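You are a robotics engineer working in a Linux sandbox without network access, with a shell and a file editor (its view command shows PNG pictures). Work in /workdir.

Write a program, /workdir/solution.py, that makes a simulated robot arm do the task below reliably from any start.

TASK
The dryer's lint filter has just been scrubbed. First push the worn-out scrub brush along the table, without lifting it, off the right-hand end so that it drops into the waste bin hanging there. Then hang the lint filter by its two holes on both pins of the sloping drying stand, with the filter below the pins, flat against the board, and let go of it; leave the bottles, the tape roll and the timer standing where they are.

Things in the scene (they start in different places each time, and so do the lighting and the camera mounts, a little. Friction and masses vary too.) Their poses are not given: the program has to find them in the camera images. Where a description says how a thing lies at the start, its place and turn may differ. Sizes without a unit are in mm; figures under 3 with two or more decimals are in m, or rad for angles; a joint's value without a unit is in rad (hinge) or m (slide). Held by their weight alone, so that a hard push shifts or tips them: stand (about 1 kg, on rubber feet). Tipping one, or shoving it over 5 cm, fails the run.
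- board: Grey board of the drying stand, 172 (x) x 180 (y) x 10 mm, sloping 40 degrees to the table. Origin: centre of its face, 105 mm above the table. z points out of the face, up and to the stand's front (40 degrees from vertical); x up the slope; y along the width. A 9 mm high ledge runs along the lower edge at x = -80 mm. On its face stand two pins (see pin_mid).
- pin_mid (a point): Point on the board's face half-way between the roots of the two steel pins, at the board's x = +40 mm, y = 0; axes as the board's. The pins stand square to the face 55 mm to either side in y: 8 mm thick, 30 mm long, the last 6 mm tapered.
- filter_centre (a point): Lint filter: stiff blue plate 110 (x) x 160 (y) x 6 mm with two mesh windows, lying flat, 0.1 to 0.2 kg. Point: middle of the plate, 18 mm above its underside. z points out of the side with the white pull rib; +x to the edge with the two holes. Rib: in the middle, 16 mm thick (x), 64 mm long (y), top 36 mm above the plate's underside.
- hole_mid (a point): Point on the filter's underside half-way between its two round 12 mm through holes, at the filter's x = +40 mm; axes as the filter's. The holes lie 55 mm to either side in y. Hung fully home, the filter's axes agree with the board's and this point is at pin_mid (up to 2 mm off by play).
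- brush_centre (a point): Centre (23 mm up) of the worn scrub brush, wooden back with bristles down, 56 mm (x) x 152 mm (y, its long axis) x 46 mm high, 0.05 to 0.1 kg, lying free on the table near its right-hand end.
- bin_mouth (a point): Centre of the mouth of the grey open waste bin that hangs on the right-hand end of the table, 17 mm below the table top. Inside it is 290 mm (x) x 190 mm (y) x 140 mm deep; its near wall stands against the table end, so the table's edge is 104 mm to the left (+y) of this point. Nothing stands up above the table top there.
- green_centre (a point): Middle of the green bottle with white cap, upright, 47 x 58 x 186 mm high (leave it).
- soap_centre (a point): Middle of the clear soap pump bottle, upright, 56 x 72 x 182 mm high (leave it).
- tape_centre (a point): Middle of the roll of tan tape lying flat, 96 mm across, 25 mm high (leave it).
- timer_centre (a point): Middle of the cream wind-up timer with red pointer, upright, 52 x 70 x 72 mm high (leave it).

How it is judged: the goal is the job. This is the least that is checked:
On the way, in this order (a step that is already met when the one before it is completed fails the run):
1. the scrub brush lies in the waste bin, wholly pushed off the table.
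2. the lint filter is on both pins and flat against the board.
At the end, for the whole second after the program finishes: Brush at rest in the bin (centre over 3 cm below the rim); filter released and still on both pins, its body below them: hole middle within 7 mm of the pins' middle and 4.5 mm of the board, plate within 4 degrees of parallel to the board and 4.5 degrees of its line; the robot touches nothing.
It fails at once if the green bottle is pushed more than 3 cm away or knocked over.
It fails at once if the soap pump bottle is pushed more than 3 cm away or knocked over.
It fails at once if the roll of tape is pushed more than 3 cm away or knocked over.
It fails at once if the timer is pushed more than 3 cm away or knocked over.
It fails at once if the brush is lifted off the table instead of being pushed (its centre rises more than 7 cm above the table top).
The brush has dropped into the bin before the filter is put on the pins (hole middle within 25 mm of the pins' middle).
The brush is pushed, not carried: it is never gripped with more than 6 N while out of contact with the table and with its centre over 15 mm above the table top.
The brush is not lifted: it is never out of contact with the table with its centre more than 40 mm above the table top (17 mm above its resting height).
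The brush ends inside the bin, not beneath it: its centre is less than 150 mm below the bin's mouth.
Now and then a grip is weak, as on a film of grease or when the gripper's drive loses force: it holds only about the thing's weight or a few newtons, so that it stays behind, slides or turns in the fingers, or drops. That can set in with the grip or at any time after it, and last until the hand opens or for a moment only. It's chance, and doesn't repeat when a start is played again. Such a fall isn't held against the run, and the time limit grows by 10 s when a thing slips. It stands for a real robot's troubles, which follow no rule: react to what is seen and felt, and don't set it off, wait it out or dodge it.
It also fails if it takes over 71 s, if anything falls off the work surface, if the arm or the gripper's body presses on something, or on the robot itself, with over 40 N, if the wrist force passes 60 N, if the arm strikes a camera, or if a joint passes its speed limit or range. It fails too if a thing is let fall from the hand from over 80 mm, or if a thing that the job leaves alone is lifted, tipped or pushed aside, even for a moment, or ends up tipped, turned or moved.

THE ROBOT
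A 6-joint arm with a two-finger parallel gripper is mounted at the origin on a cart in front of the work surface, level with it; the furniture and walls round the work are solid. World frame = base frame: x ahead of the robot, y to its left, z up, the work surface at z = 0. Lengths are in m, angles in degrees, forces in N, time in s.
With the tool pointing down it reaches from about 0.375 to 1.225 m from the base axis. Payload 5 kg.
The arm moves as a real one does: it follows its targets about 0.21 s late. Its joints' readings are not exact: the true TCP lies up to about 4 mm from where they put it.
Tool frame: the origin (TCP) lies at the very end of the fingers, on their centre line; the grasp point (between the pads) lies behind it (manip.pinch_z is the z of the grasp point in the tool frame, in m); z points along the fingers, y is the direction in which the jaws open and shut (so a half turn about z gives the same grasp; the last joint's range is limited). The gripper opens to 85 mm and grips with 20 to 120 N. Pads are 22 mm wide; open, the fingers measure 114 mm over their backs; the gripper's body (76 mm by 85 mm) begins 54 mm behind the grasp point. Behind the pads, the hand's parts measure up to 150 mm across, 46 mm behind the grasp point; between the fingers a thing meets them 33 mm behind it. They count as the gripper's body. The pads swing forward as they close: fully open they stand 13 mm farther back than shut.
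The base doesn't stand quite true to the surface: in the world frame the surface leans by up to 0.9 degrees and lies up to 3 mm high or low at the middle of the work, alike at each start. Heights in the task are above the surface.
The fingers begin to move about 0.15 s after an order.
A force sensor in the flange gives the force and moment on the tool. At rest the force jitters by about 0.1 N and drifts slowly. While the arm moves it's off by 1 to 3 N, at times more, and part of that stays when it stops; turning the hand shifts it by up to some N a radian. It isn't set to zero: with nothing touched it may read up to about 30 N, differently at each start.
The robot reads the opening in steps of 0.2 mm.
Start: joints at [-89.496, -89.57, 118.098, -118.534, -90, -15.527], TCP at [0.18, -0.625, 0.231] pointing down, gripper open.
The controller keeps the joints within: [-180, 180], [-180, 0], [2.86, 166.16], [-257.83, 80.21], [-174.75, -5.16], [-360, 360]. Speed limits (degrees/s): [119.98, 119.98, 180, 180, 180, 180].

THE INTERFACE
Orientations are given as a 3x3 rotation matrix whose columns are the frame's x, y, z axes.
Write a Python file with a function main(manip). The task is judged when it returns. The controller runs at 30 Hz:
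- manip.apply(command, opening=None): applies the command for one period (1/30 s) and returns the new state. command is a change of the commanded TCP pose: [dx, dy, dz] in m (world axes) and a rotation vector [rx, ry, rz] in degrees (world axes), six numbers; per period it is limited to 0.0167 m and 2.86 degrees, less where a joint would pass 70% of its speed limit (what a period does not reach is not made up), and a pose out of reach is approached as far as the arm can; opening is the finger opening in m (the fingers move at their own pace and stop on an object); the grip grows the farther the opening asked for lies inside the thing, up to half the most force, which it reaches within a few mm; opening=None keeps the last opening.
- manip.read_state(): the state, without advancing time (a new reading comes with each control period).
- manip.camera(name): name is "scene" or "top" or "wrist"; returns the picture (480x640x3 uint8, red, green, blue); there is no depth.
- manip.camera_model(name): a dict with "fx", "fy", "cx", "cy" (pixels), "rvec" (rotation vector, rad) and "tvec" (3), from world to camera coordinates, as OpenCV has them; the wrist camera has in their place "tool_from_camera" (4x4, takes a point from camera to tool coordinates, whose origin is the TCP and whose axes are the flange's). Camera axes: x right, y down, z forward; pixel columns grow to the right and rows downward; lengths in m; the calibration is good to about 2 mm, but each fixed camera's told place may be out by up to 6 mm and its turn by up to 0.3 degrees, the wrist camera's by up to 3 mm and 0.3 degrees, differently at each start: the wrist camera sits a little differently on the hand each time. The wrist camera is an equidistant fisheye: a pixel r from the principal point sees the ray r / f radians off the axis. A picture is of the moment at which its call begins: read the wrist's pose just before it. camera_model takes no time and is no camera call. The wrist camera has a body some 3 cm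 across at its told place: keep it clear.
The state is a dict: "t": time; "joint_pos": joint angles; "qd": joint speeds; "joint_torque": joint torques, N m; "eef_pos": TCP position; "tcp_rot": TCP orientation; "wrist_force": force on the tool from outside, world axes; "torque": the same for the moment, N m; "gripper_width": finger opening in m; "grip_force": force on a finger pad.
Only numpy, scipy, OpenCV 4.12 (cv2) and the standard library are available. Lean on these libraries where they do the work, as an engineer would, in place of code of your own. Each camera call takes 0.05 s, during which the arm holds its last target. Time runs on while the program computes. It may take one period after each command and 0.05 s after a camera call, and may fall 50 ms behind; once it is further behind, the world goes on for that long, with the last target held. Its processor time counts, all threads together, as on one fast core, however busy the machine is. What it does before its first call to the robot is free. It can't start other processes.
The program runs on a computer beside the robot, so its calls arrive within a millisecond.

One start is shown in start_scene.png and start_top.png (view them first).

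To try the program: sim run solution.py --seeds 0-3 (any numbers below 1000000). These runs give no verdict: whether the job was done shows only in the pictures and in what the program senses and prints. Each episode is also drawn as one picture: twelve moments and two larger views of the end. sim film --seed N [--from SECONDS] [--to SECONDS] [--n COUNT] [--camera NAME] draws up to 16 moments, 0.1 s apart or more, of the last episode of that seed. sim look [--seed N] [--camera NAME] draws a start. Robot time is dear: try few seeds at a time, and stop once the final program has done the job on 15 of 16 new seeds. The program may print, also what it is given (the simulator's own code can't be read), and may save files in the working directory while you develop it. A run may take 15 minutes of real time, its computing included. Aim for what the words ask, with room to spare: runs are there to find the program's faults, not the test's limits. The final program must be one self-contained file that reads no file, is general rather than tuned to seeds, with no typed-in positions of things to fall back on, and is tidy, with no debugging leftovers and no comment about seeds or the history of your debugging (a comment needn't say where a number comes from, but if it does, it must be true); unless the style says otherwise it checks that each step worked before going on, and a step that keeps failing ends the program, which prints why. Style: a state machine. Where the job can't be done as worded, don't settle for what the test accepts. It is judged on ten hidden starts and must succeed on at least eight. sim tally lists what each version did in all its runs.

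View /workdir/start_scene.png

View /workdir/start_top.png

```bash
cd /workdir; ls -la; sim --help; nproc; python3 -V
```

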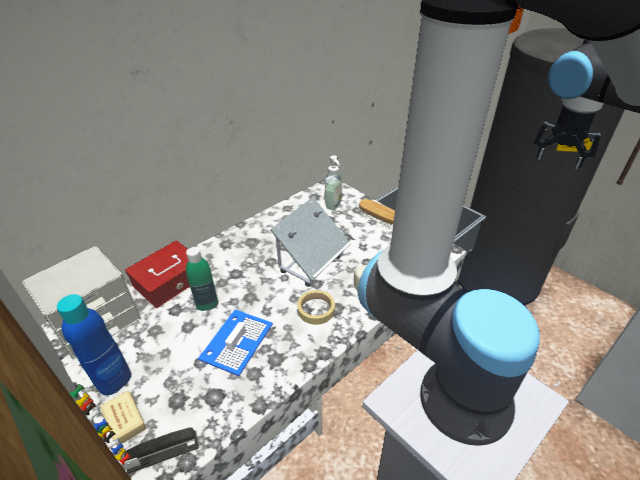

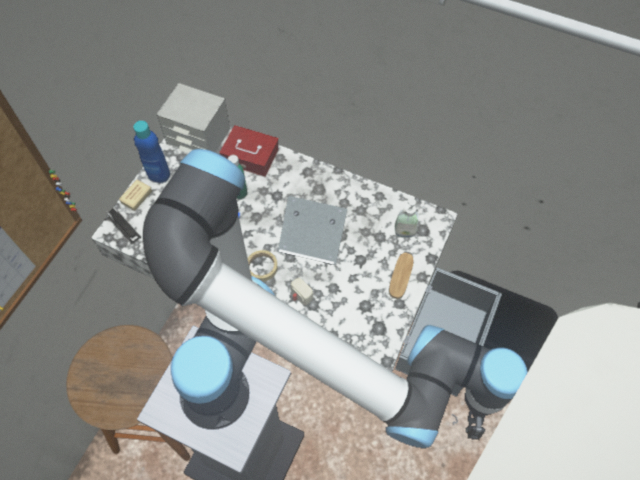

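```text
total 936
drwxr-xr-x  3 agent agent   4096 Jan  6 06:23 .
drwxr-xr-x 23 root  root    4096 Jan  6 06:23 ..
drwxr-xr-x  2 agent agent   4096 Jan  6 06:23 pics
-rw-r--r--  1 agent agent 489085 Jan  1  1970 start_scene.png
-rw-r--r--  1 agent agent 451235 Jan  1  1970 start_top.png
usage: sim [-h] {run,look,film,tally} ...

positional arguments:
  {run,look,film,tally}

options:
  -h, --help            show this help message and exit
4
Python 3.13.15
```

```bash
cd /workdir; for c in run look film tally; do sim $c --help; done; ls pics; for s in 1 2 3 4; do sim look --seed $s; done; sim look --seed 1 --camera wrist
```

```text
usage: sim run [-h] [--seeds SEEDS] [--film] program

positional arguments:
  program

options:
  -h, --help     show this help message and exit
  --seeds SEEDS
  --film
usage: sim look [-h] [--seed SEED] [--camera CAMERA]

options:
  -h, --help       show this help message and exit
  --seed SEED
  --camera CAMERA
usage: sim film [-h] [--seed SEED] [--from START] [--to STOP] [--n N]
                [--camera CAMERA]

options:
  -h, --help       show this help message and exit
  --seed SEED
  --from START
  --to STOP
  --n N
  --camera CAMERA
usage: sim tally [-h] [program]

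positional arguments:
  program

options:
  -h, --help  show this help message and exit
picture: /workdir/pics/look_1.png
picture: /workdir/pics/look_2.png
picture: /workdir/pics/look_3.png
picture: /workdir/pics/look_4.png
picture: /workdir/pics/look_5.png
```

View /workdir/pics/look_1.png

View /workdir/pics/look_2.png

View /workdir/pics/look_5.png

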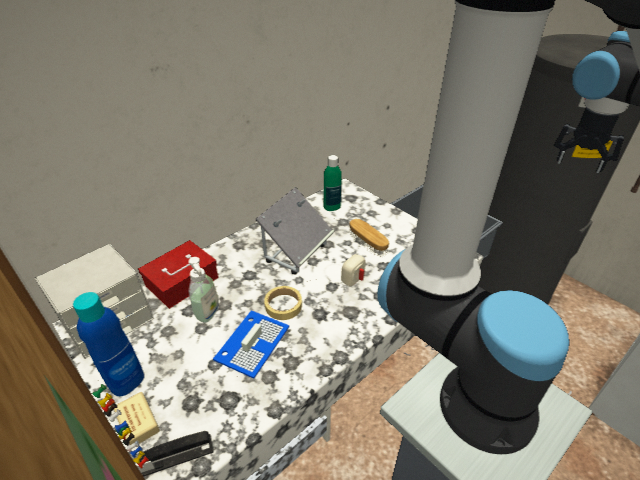

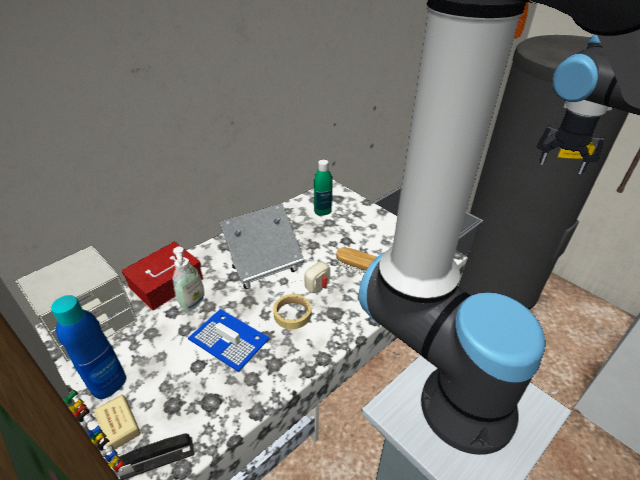

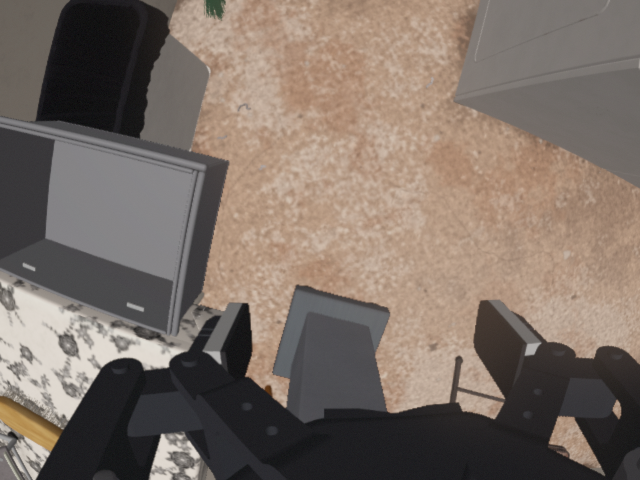

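```bash
cd /workdir; mkdir -p d; cat > probe.py <<'E'
import numpy as np, cv2, pickle
def main(manip):
    s=manip.read_state()
    print(s, manip.pinch_z, [a for a in dir(manip) if not a.startswith('_')])
    for n in ('scene','top','wrist'):
        print(n, manip.camera_model(n))
E
sim run probe.py --seeds 0; for s in 5 6 7 8 9 10 11 12 13 14; do sim look --seed $s; done;  for s in 1 2 3 4 5 6; do sim look --seed $s --camera top; done; ls pics
```

```text
seed 0: ran (1.3 s)
  peaks (forces smoothed over 0.04 s; joint_speed as a share of its limit): {'wrist_N': 0.04, 'joint_speed': 0.0}
  printed:
    {'t': 0.0, 'joint_pos': array([ -89.49648747,  -89.57074831,  118.09897245, -118.53331693,
            -90.00019396,  -15.52840687]), 'qd': array([ 0.06644606, -0.02698156, -0.10647428, -0.04765724, -0.12932793,
            0.00921587]), 'joint_torque': array([ 5.63205789e-02, -4.19279961e+01, -4.13883034e+01, -4.17708686e+00,
           -2.01937220e-02,  2.53110661e-02]), 'eef_pos': array([ 0.17949602, -0.62473527,  0.23133865]), 'tcp_rot': array([[ 2.76172831e-01, -9.61107990e-01, -2.60401021e-06],
           [-9.61107986e-01, -2.76172829e-01, -8.89122512e-05],
           [ 8.47351181e-05,  2.70578831e-05, -9.99999996e-01]]), 'wrist_force': array([  4.03144457,   7.45450416, -12.46754388]), 'torque': array([ 0.25603301, -0.01750828,  0.07289674]), 'grip_force': 0.0, 'gripper_width': 0.085481} -0.0187 ['PlanningError', 'apply', 'camera', 'camera_model', 'pinch_z', 'read_state']
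    scene {'fx': 435.2812053605663, 'fy': 435.2812053605663, 'cx': 319.14748256806973, 'cy': 242.57338543255167, 'rvec': array([ 0.98385453, -2.37552491,  1.09687679]), 'tvec': array([0.31444707, 0.3199425 , 0.8974219 ])}
    top {'fx': 642.0867533576015, 'fy': 642.0867533576015, 'cx': 311.9653764747566, 'cy': 233.1726239283904, 'rvec': array([ 2.27860585, -1.40751925,  0.38587461]), 'tvec': array([-0.26681949,  0.45359396,  1.74518699])}
    wrist {'fx': 394.6343859483207, 'fy': 394.6343859483207, 'cx': 325.44946133421865, 'cy': 239.87939695407073, 'tool_from_camera': array([[-1.20279515e-03, -9.64763913e-01, -2.63114320e-01,
             6.65641051e-02],
           [ 9.99999227e-01, -1.07711181e-03, -6.21918300e-04,
            -1.64158233e-02],
           [ 3.16600791e-04, -2.63114864e-01,  9.64764462e-01,
            -1.41923496e-01],
           [ 0.00000000e+00,  0.00000000e+00,  0.00000000e+00,
             1.00000000e+00]])}
1 run
picture: /workdir/pics/look_6.png
picture: /workdir/pics/look_7.png
picture: /workdir/pics/look_8.png
picture: /workdir/pics/look_9.png
picture: /workdir/pics/look_10.png
picture: /workdir/pics/look_11.png
picture: /workdir/pics/look_12.png
picture: /workdir/pics/look_13.png
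picture: /workdir/pics/look_14.png
picture: /workdir/pics/look_15.png
picture: /workdir/pics/look_16.png
picture: /workdir/pics/look_17.png
picture: /workdir/pics/look_18.png
picture: /workdir/pics/look_19.png
picture: /workdir/pics/look_20.png
picture: /workdir/pics/look_21.png
look_1.png
look_10.png
look_11.png
look_12.png
look_13.png
look_14.png
look_15.png
look_16.png
look_17.png
look_18.png
look_19.png
look_2.png
look_20.png
look_21.png
look_3.png
look_4.png
look_5.png
look_6.png
look_7.png
look_8.png
look_9.png
```

```bash
cd /workdir; cat > mont.py <<'E'
import cv2,numpy as np
def mont(ims,c):
    ims=list(ims)
    while len(ims)%c: ims.append(np.zeros_like(ims[0]))
    return np.vstack([np.hstack(ims[i:i+c]) for i in range(0,len(ims),c)])
E
python3 -c "
from mont import *
cv2.imwrite('m1.png',mont([cv2.imread(f'pics/look_{i}.png')[120:440,0:520] for i in [3,4]+list(range(6,16))],3))
cv2.imwrite('m2.png',mont([cv2.imread(f'pics/look_{i}.png')[60:440,60:560] for i in range(16,22)],3))
"
```

View /workdir/m1.png

View /workdir/m2.png

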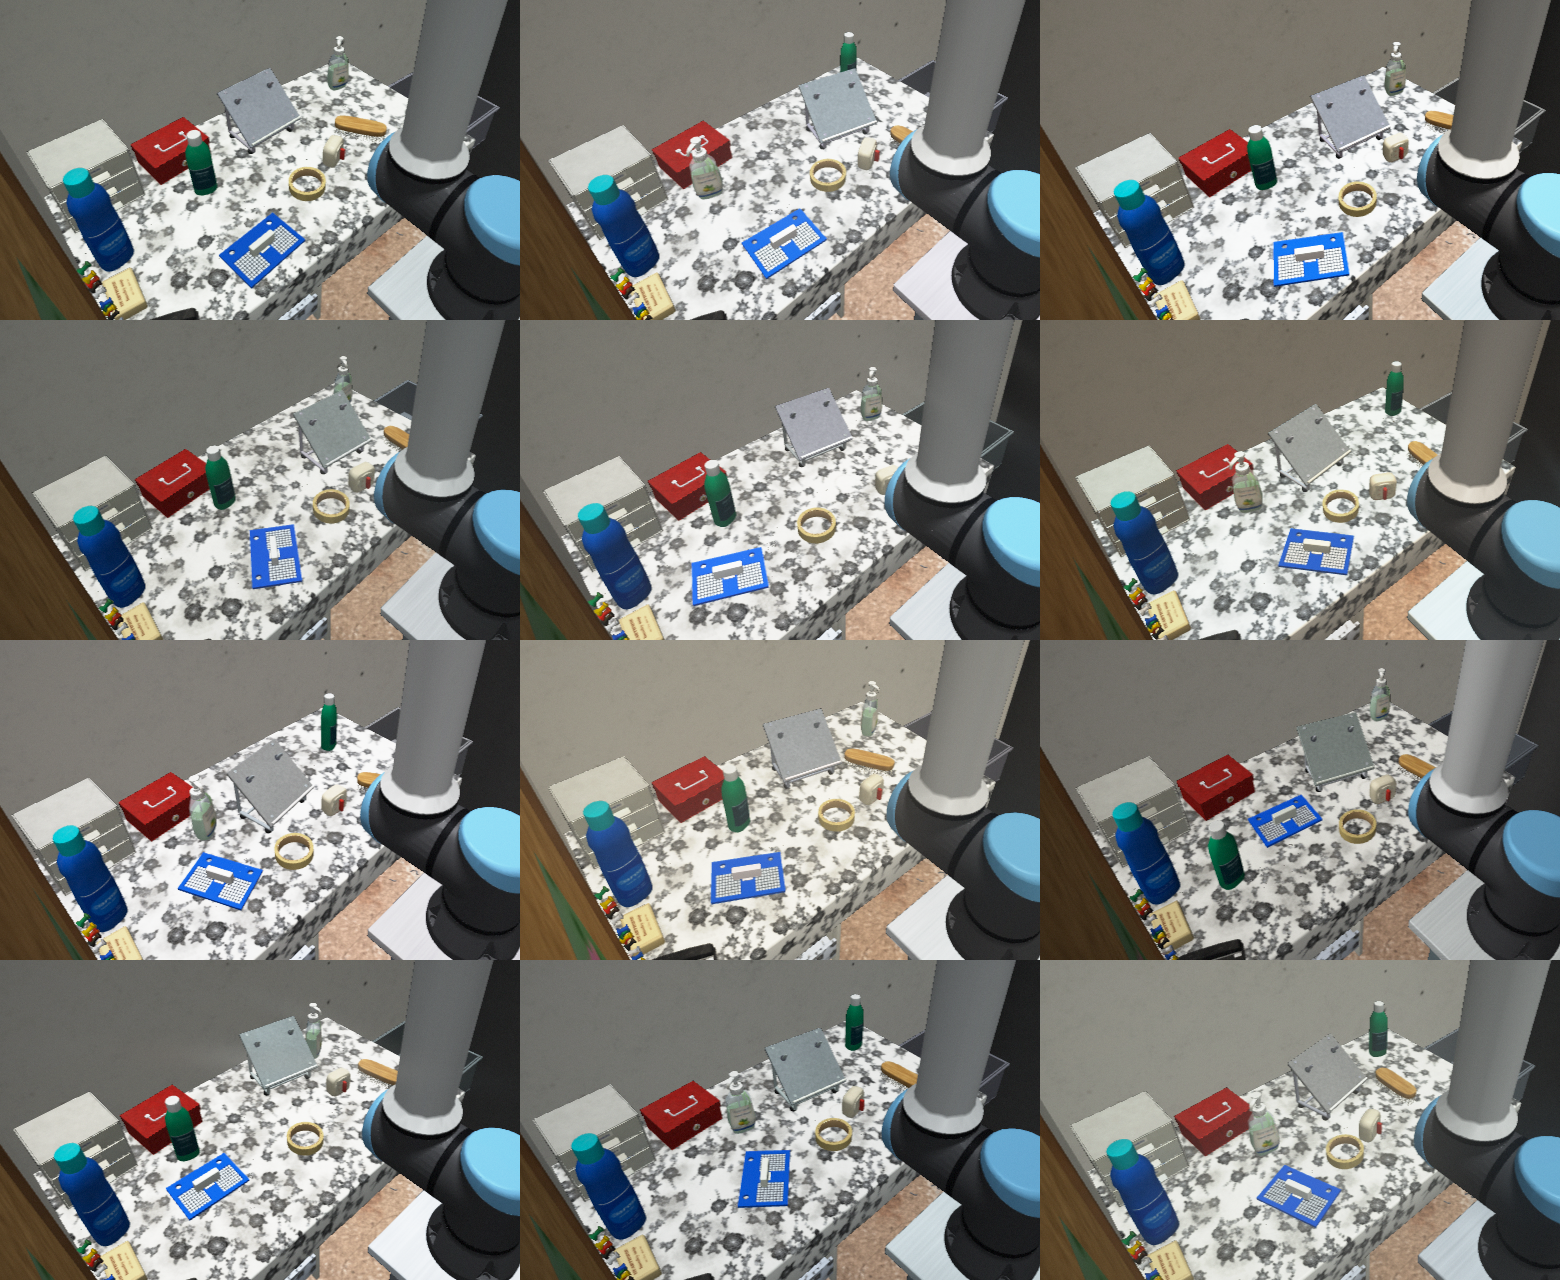

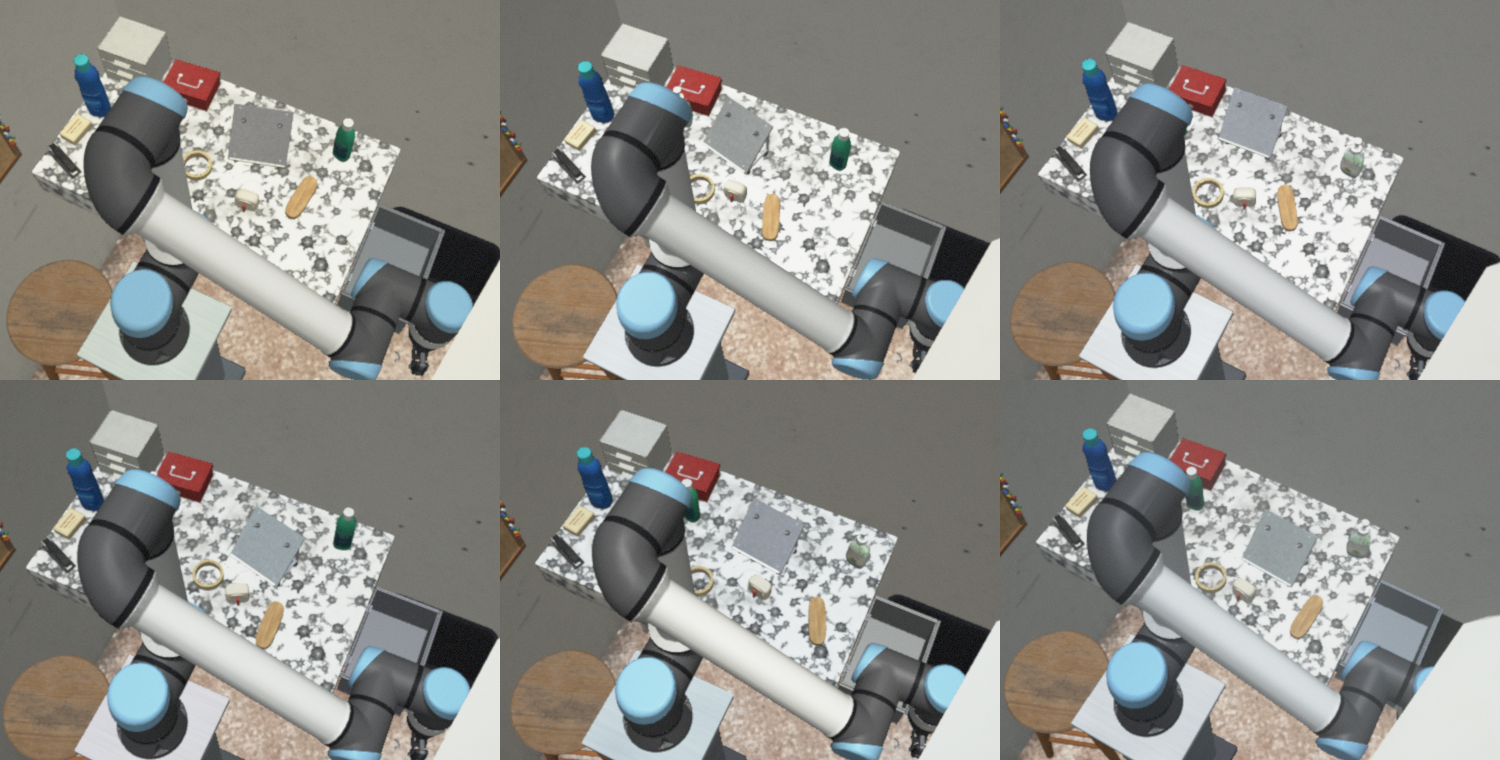

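```bash
cd /workdir; cat > probe.py <<'E'
import numpy as np, cv2, pickle, glob
from scipy.spatial.transform import Rotation as Rot
def down(yaw):
    c,s=np.cos(np.radians(yaw)),np.sin(np.radians(yaw))
    return np.array([[c,s,0],[s,-c,0],[0,0,-1.]])
def main(manip):
    log=[]
    def snap(names=('scene','top','wrist')):
        d={}
        for n in names:
            s=manip.read_state(); d[n]=(manip.camera(n),manip.camera_model(n),s)
        log.append(d)
    s=manip.read_state(); cur=[s['eef_pos'].copy(),s['tcp_rot'].copy()]
    def move(p,R,T):
        n=int(T*30); dp=np.array(p)-cur[0]; rv=Rot.from_matrix(R@cur[1].T).as_rotvec(degrees=True)
        u=np.linspace(0,1,n+1); u=np.diff(u*u*(3-2*u))
        for k in u: manip.apply(np.r_[dp*k,rv*k])
        for i in range(15): s=manip.apply(np.zeros(6))
        print(np.round((s['eef_pos']-p)*1000,2),np.round(s['joint_pos']),np.round(s['wrist_force'],1))
        cur[:]=[np.array(p),R]
    snap()
    move([0.55,-0.45,0.30],down(-90),1.6); snap()
    move([0.60,-0.15,0.30],down(-90),1.3); snap()
    move([0.55,0.25,0.30],down(-90),1.6); snap()
    key=int(abs(manip.camera_model('top')['tvec'][0])*1e6)
    print(key)
    pickle.dump(log,open(f'/workdir/d/p{key}.pkl','wb'))
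E
sim run probe.py --seeds 0-3; ls d
```

```text
seed 0: ran (7.9 s)
  peaks (forces smoothed over 0.04 s; joint_speed as a share of its limit): {'wrist_N': 1.17, 'joint_speed': 0.3}
  printed:
    [-0.19 -0.1  -0.03] [ -53.  -87.  108. -111.  -90.   37.] [  4.6   7.4 -13.3]
    [-0.02 -0.22  0.02] [ -30.  -96.  116. -111.  -90.   60.] [  5.1   7.1 -12.4]
    [ 0.03 -0.22 -0.  ] [   8.  -97.  118. -110.  -90.   98.] [  5.5   6.9 -12.6]
    266819
seed 1: ran (7.9 s)
  peaks (forces smoothed over 0.04 s; joint_speed as a share of its limit): {'wrist_N': 1.17, 'joint_speed': 0.3}
  printed:
    [-0.19 -0.09 -0.03] [ -53.  -87.  108. -111.  -90.   37.] [-0.  -7.9 -3.5]
    [-0.02 -0.22  0.01] [ -30.  -96.  116. -111.  -90.   60.] [ 0.1 -8.  -3.4]
    [ 0.03 -0.21 -0.01] [   8.  -97.  118. -110.  -90.   98.] [-0.1 -7.9 -3.4]
    256136
seed 2: ran (7.9 s)
  peaks (forces smoothed over 0.04 s; joint_speed as a share of its limit): {'wrist_N': 1.17, 'joint_speed': 0.3}
  printed:
    [-0.19 -0.1  -0.02] [ -53.  -87.  108. -111.  -90.   37.] [ -1.3  -3.6 -10.8]
    [-0.04 -0.22 -0.  ] [ -30.  -96.  116. -111.  -90.   60.] [ -0.5  -3.8 -10.4]
    [ 0.02 -0.21  0.01] [   8.  -97.  118. -110.  -90.   98.] [ -0.2  -4.  -10.7]
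    256723
seed 3: ran (7.9 s)
  peaks (forces smoothed over 0.04 s; joint_speed as a share of its limit): {'wrist_N': 1.18, 'joint_speed': 0.3}
  printed:
    [-0.2  -0.1  -0.03] [ -53.  -87.  108. -111.  -90.   37.] [ 3.1 -0.5 -0.4]
    [-0.04 -0.22  0.01] [ -30.  -96.  116. -111.  -90.   60.] [ 3.8 -0.7  0.4]
    [ 0.03 -0.21 -0.  ] [   8.  -97.  118. -110.  -90.   98.] [ 3.7 -0.8  0.6]
    268979
seed 0 drawn, picture: /workdir/pics/film_5_0.png
seed 1 drawn, picture: /workdir/pics/film_5_1.png
seed 2 drawn, picture: /workdir/pics/film_5_2.png
seed 3 drawn, picture: /workdir/pics/film_5_3.png
4 run
p256136.pkl
p256723.pkl
p266819.pkl
p268979.pkl
```

```bash
cd /workdir; python3 -c "
from mont import *
import pickle
L=pickle.load(open('d/p266819.pkl','rb'))
cv2.imwrite('m1.png',mont([d[n][0][...,::-1] for d in L[1:] for n in ('scene','top','wrist')],3))
# ortho
def ortho(im,m,z):
    X,Y=np.meshgrid(np.arange(1.1,0.2,-.002),np.arange(0.8,-0.9,-.002),indexing='ij')
    P=np.stack([X,Y,X*0+z],-1).reshape(-1,3)
    Pc=P@cv2.Rodrigues(m['rvec'])[0].T+m['tvec']
    u=(Pc[:,0]/Pc[:,2]*m['fx']+m['cx']).reshape(X.shape).astype('f');v=(Pc[:,1]/Pc[:,2]*m['fy']+m['cy']).reshape(X.shape).astype('f')
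    o=cv2.remap(im[...,::-1].copy(),u,v,1)
    for y in range(-8,9): cv2.line(o,(int((0.8-y/10)/.002),0),(int((0.8-y/10)/.002),15),(0,0,255)); cv2.putText(o,str(y),(int((0.8-y/10)/.002),25),0,.4,(0,0,255))
    for x in range(2,12): cv2.line(o,(0,int((1.1-x/10)/.002)),(15,int((1.1-x/10)/.002)),(0,0,255)); cv2.putText(o,str(x),(18,int((1.1-x/10)/.002)),0,.4,(0,0,255))
    return o
import glob
o=[]
for f in sorted(glob.glob('d/p*')):
    L=pickle.load(open(f,'rb')); o+=[ortho(*L[0]['top'][:2],0),ortho(*L[3]['top'][:2],0)]
    print([np.round(-cv2.Rodrigues(L[0][n][1]['rvec'])[0].T@L[0][n][1]['tvec'],3) for n in ('scene','top')])
cv2.imwrite('m2.png',mont(o,2))
"
```

View /workdir/m1.png

View /workdir/m2.png

```text
[array([-0.12 ,  0.569,  0.83 ]), array([-0.313, -0.446,  1.738])]
[array([-0.141,  0.55 ,  0.836]), array([-0.326, -0.453,  1.767])]
[array([-0.136,  0.551,  0.828]), array([-0.312, -0.435,  1.742])]
[array([-0.131,  0.562,  0.84 ]), array([-0.311, -0.454,  1.762])]
```

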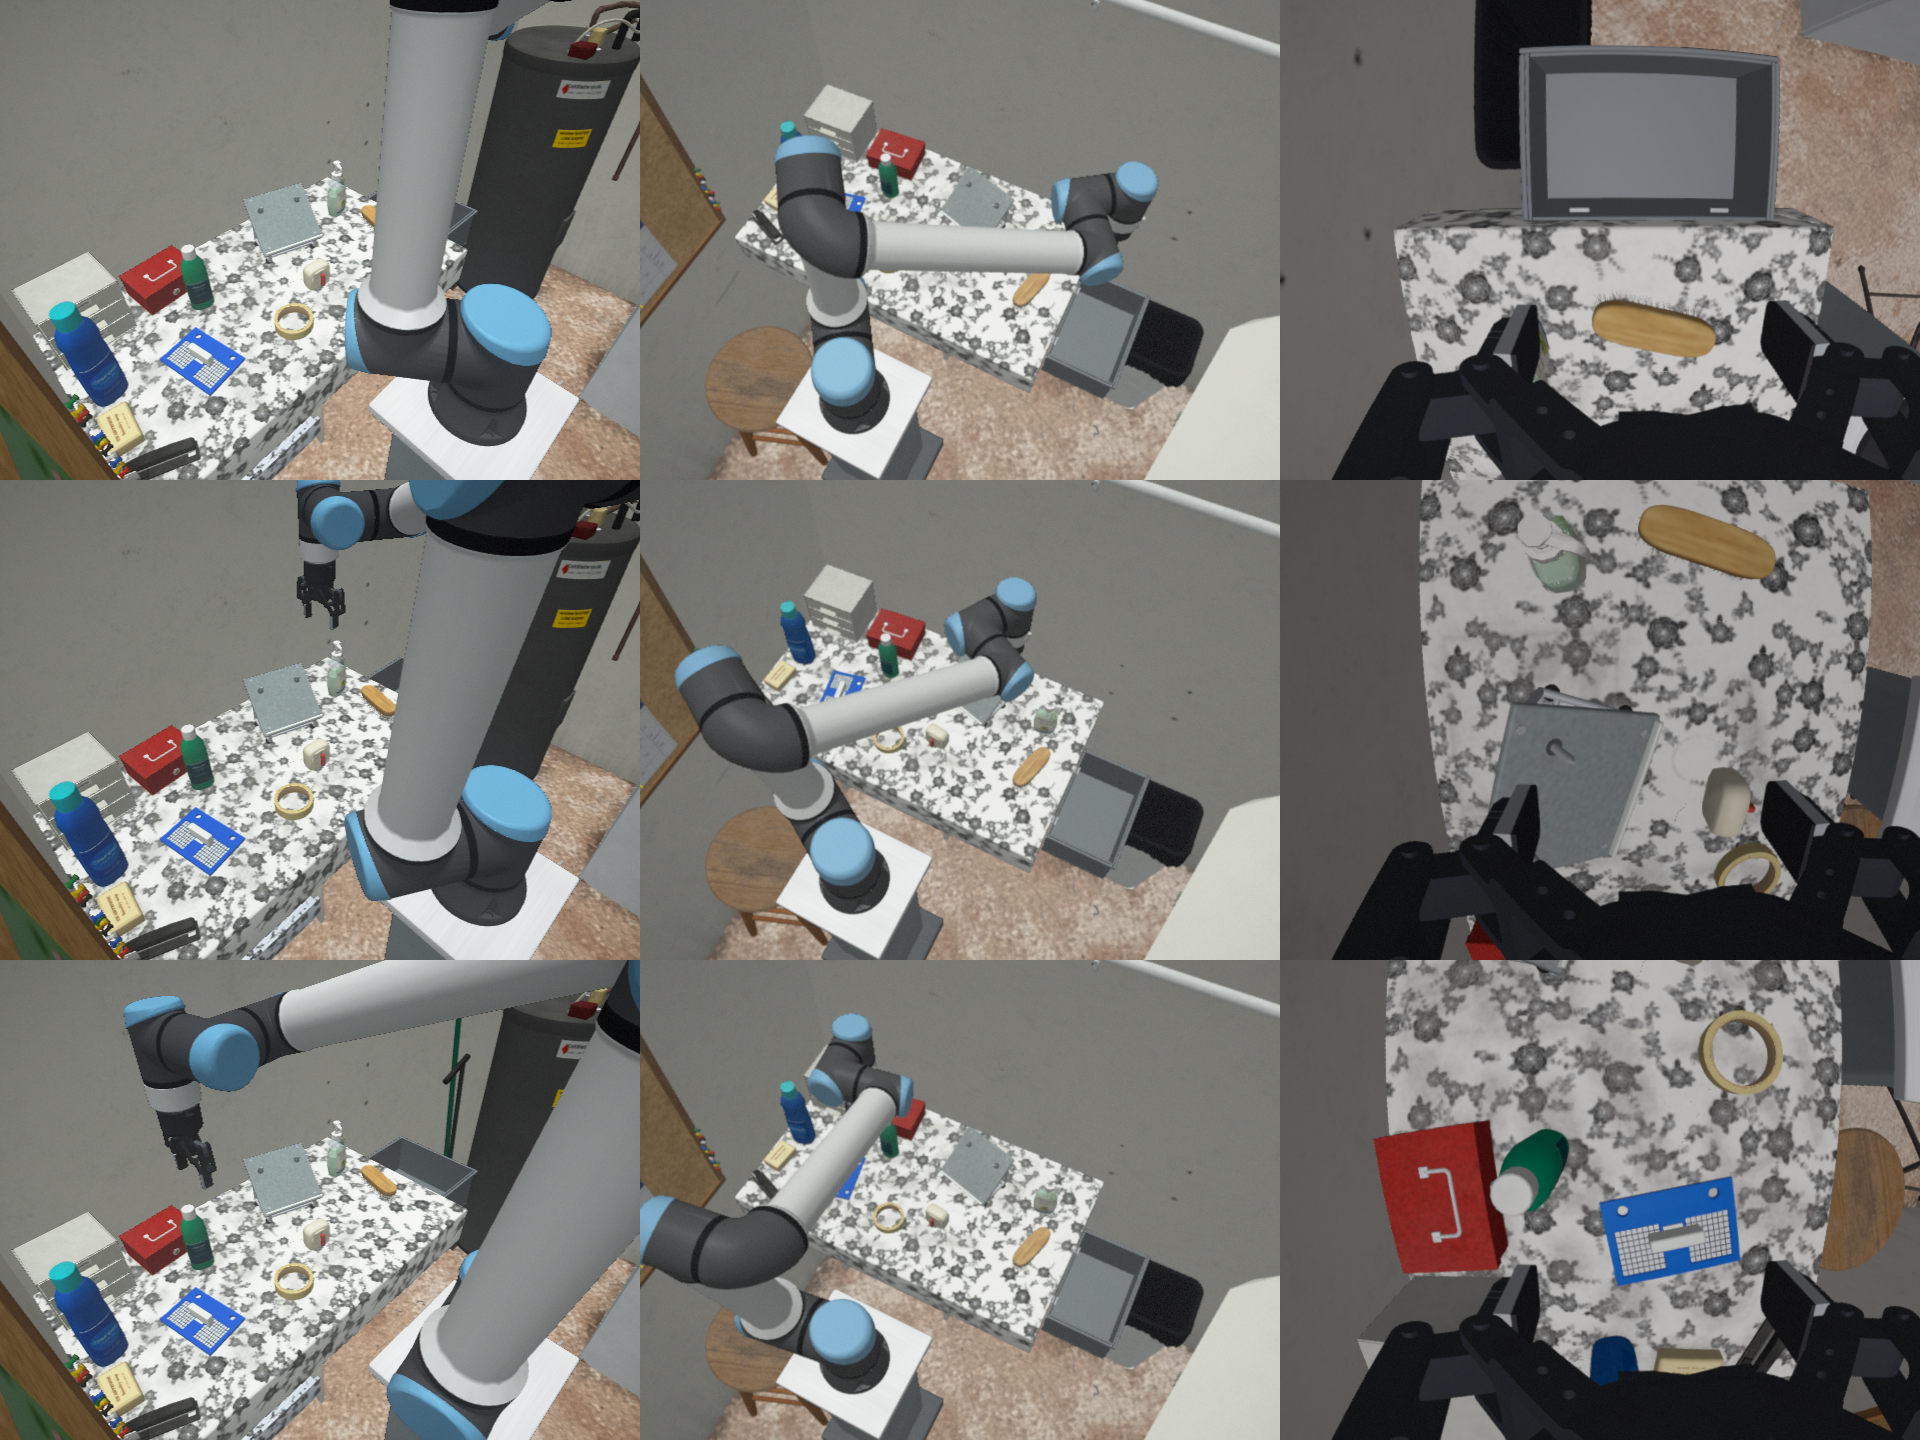

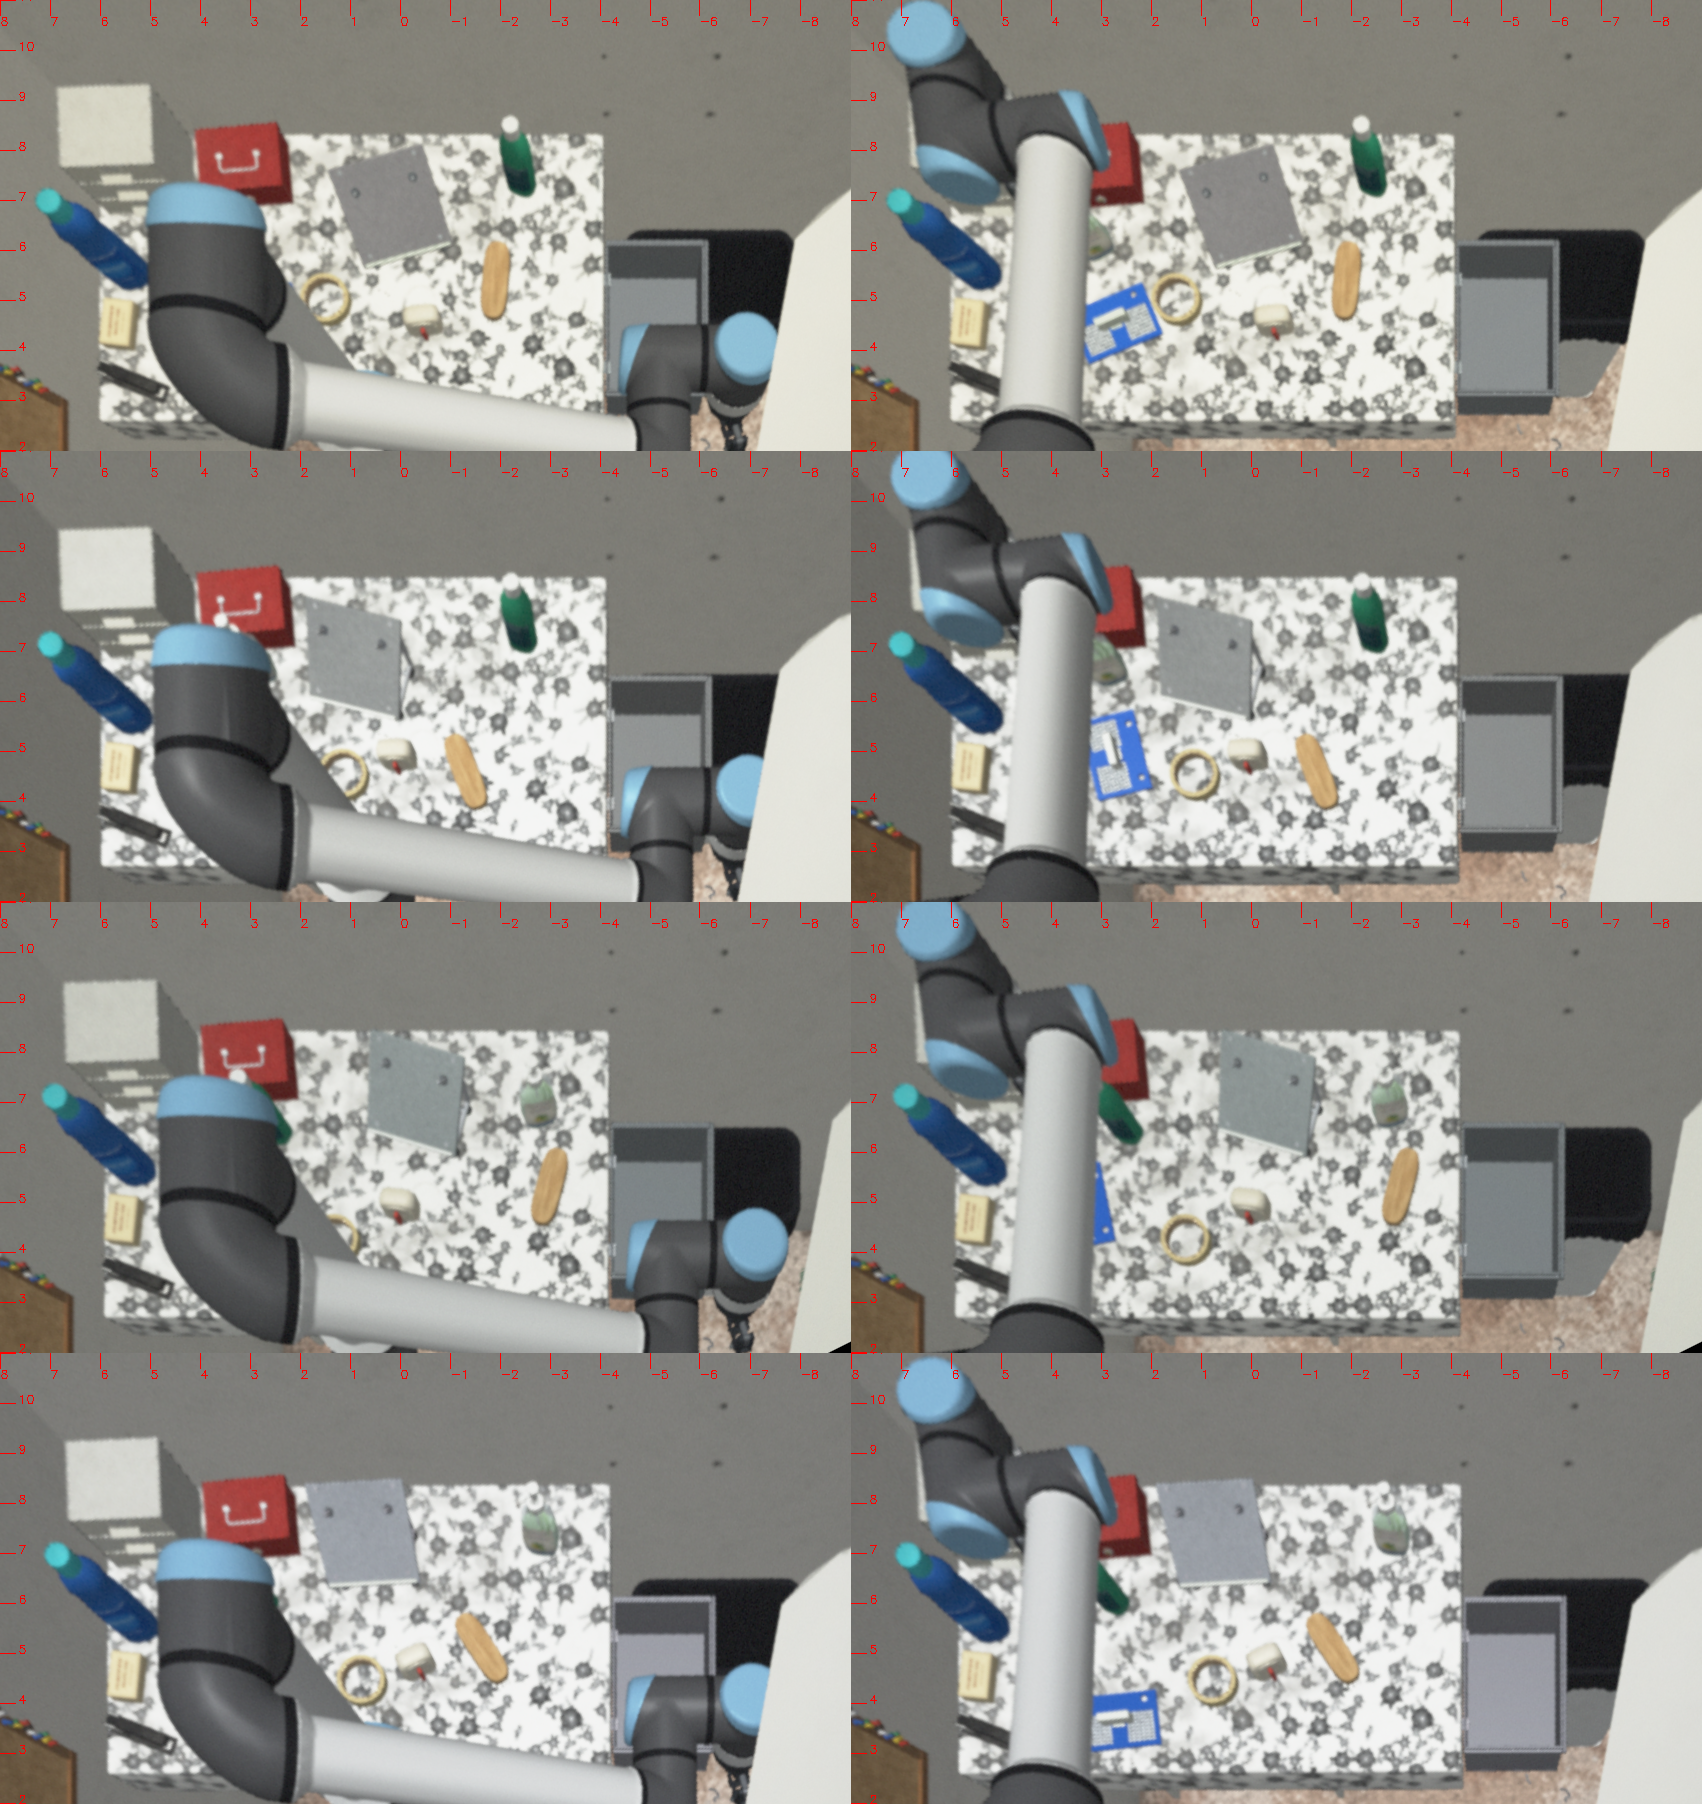

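```bash
cd /workdir; cat > snap.py <<'E'
import pickle, glob
def main(manip):
    d={}
    for n in ('scene','top','wrist'):
        s=manip.read_state(); d[n]=(manip.camera(n),manip.camera_model(n),s)
    key=int(abs(manip.camera_model('top')['tvec'][0])*1e6)
    print(key)
    pickle.dump([d],open(f'/workdir/d/s{key}.pkl','wb'))
E
sim run snap.py --seeds 4-23 | grep -E '^seed.*ran|^    [0-9]' | paste - - | tee seeds.txt
cat > common.py <<'E'
import pickle,glob,numpy as np,cv2
from mont import mont
K={0:'p266819',1:'p256136',2:'p256723',3:'p268979'}
for l in open('seeds.txt'):
    K[int(l.split()[1][:-1])]='s'+l.split()[-1]
def load(s): return pickle.load(open(f'd/{K[s]}.pkl','rb'))
E
python3 -c "
from common import *
def ortho(im,m,z):
    X,Y=np.meshgrid(np.arange(.9,0.25,-.002),np.arange(0.25,-0.5,-.002),indexing='ij')
    P=np.stack([X,Y,X*0+z],-1).reshape(-1,3)
    Pc=P@cv2.Rodrigues(m['rvec'])[0].T+m['tvec']
    u=(Pc[:,0]/Pc[:,2]*m['fx']+m['cx']).reshape(X.shape).astype('f');v=(Pc[:,1]/Pc[:,2]*m['fy']+m['cy']).reshape(X.shape).astype('f')
    return cv2.remap(im[...,::-1].copy(),u,v,1)
cv2.imwrite('m2.png',mont([ortho(*load(s)[0]['top'][:2],.045) for s in range(4,24)],5))
cv2.imwrite('m1.png',mont([load(s)[0]['scene'][0][150:430,100:430,::-1] for s in range(4,24)],5))
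"
```

View /workdir/m2.png

View /workdir/m1.png

```text
seed 4: ran (1.45 s)	    265712
seed 5: ran (1.45 s)	    261658
seed 6: ran (1.45 s)	    287657
seed 7: ran (1.45 s)	    266547
seed 8: ran (1.45 s)	    258247
seed 9: ran (1.45 s)	    268744
seed 10: ran (1.45 s)	    261624
seed 11: ran (1.45 s)	    272261
seed 12: ran (1.45 s)	    285257
seed 13: ran (1.45 s)	    266436
seed 14: ran (1.45 s)	    255741
seed 15: ran (1.45 s)	    263918
seed 16: ran (1.45 s)	    267507
seed 17: ran (1.45 s)	    251997
seed 18: ran (1.45 s)	    257869
seed 19: ran (1.45 s)	    260724
seed 20: ran (1.45 s)	    271696
seed 21: ran (1.45 s)	    294591
seed 22: ran (1.45 s)	    287477
seed 23: ran (1.45 s)	    291310
```

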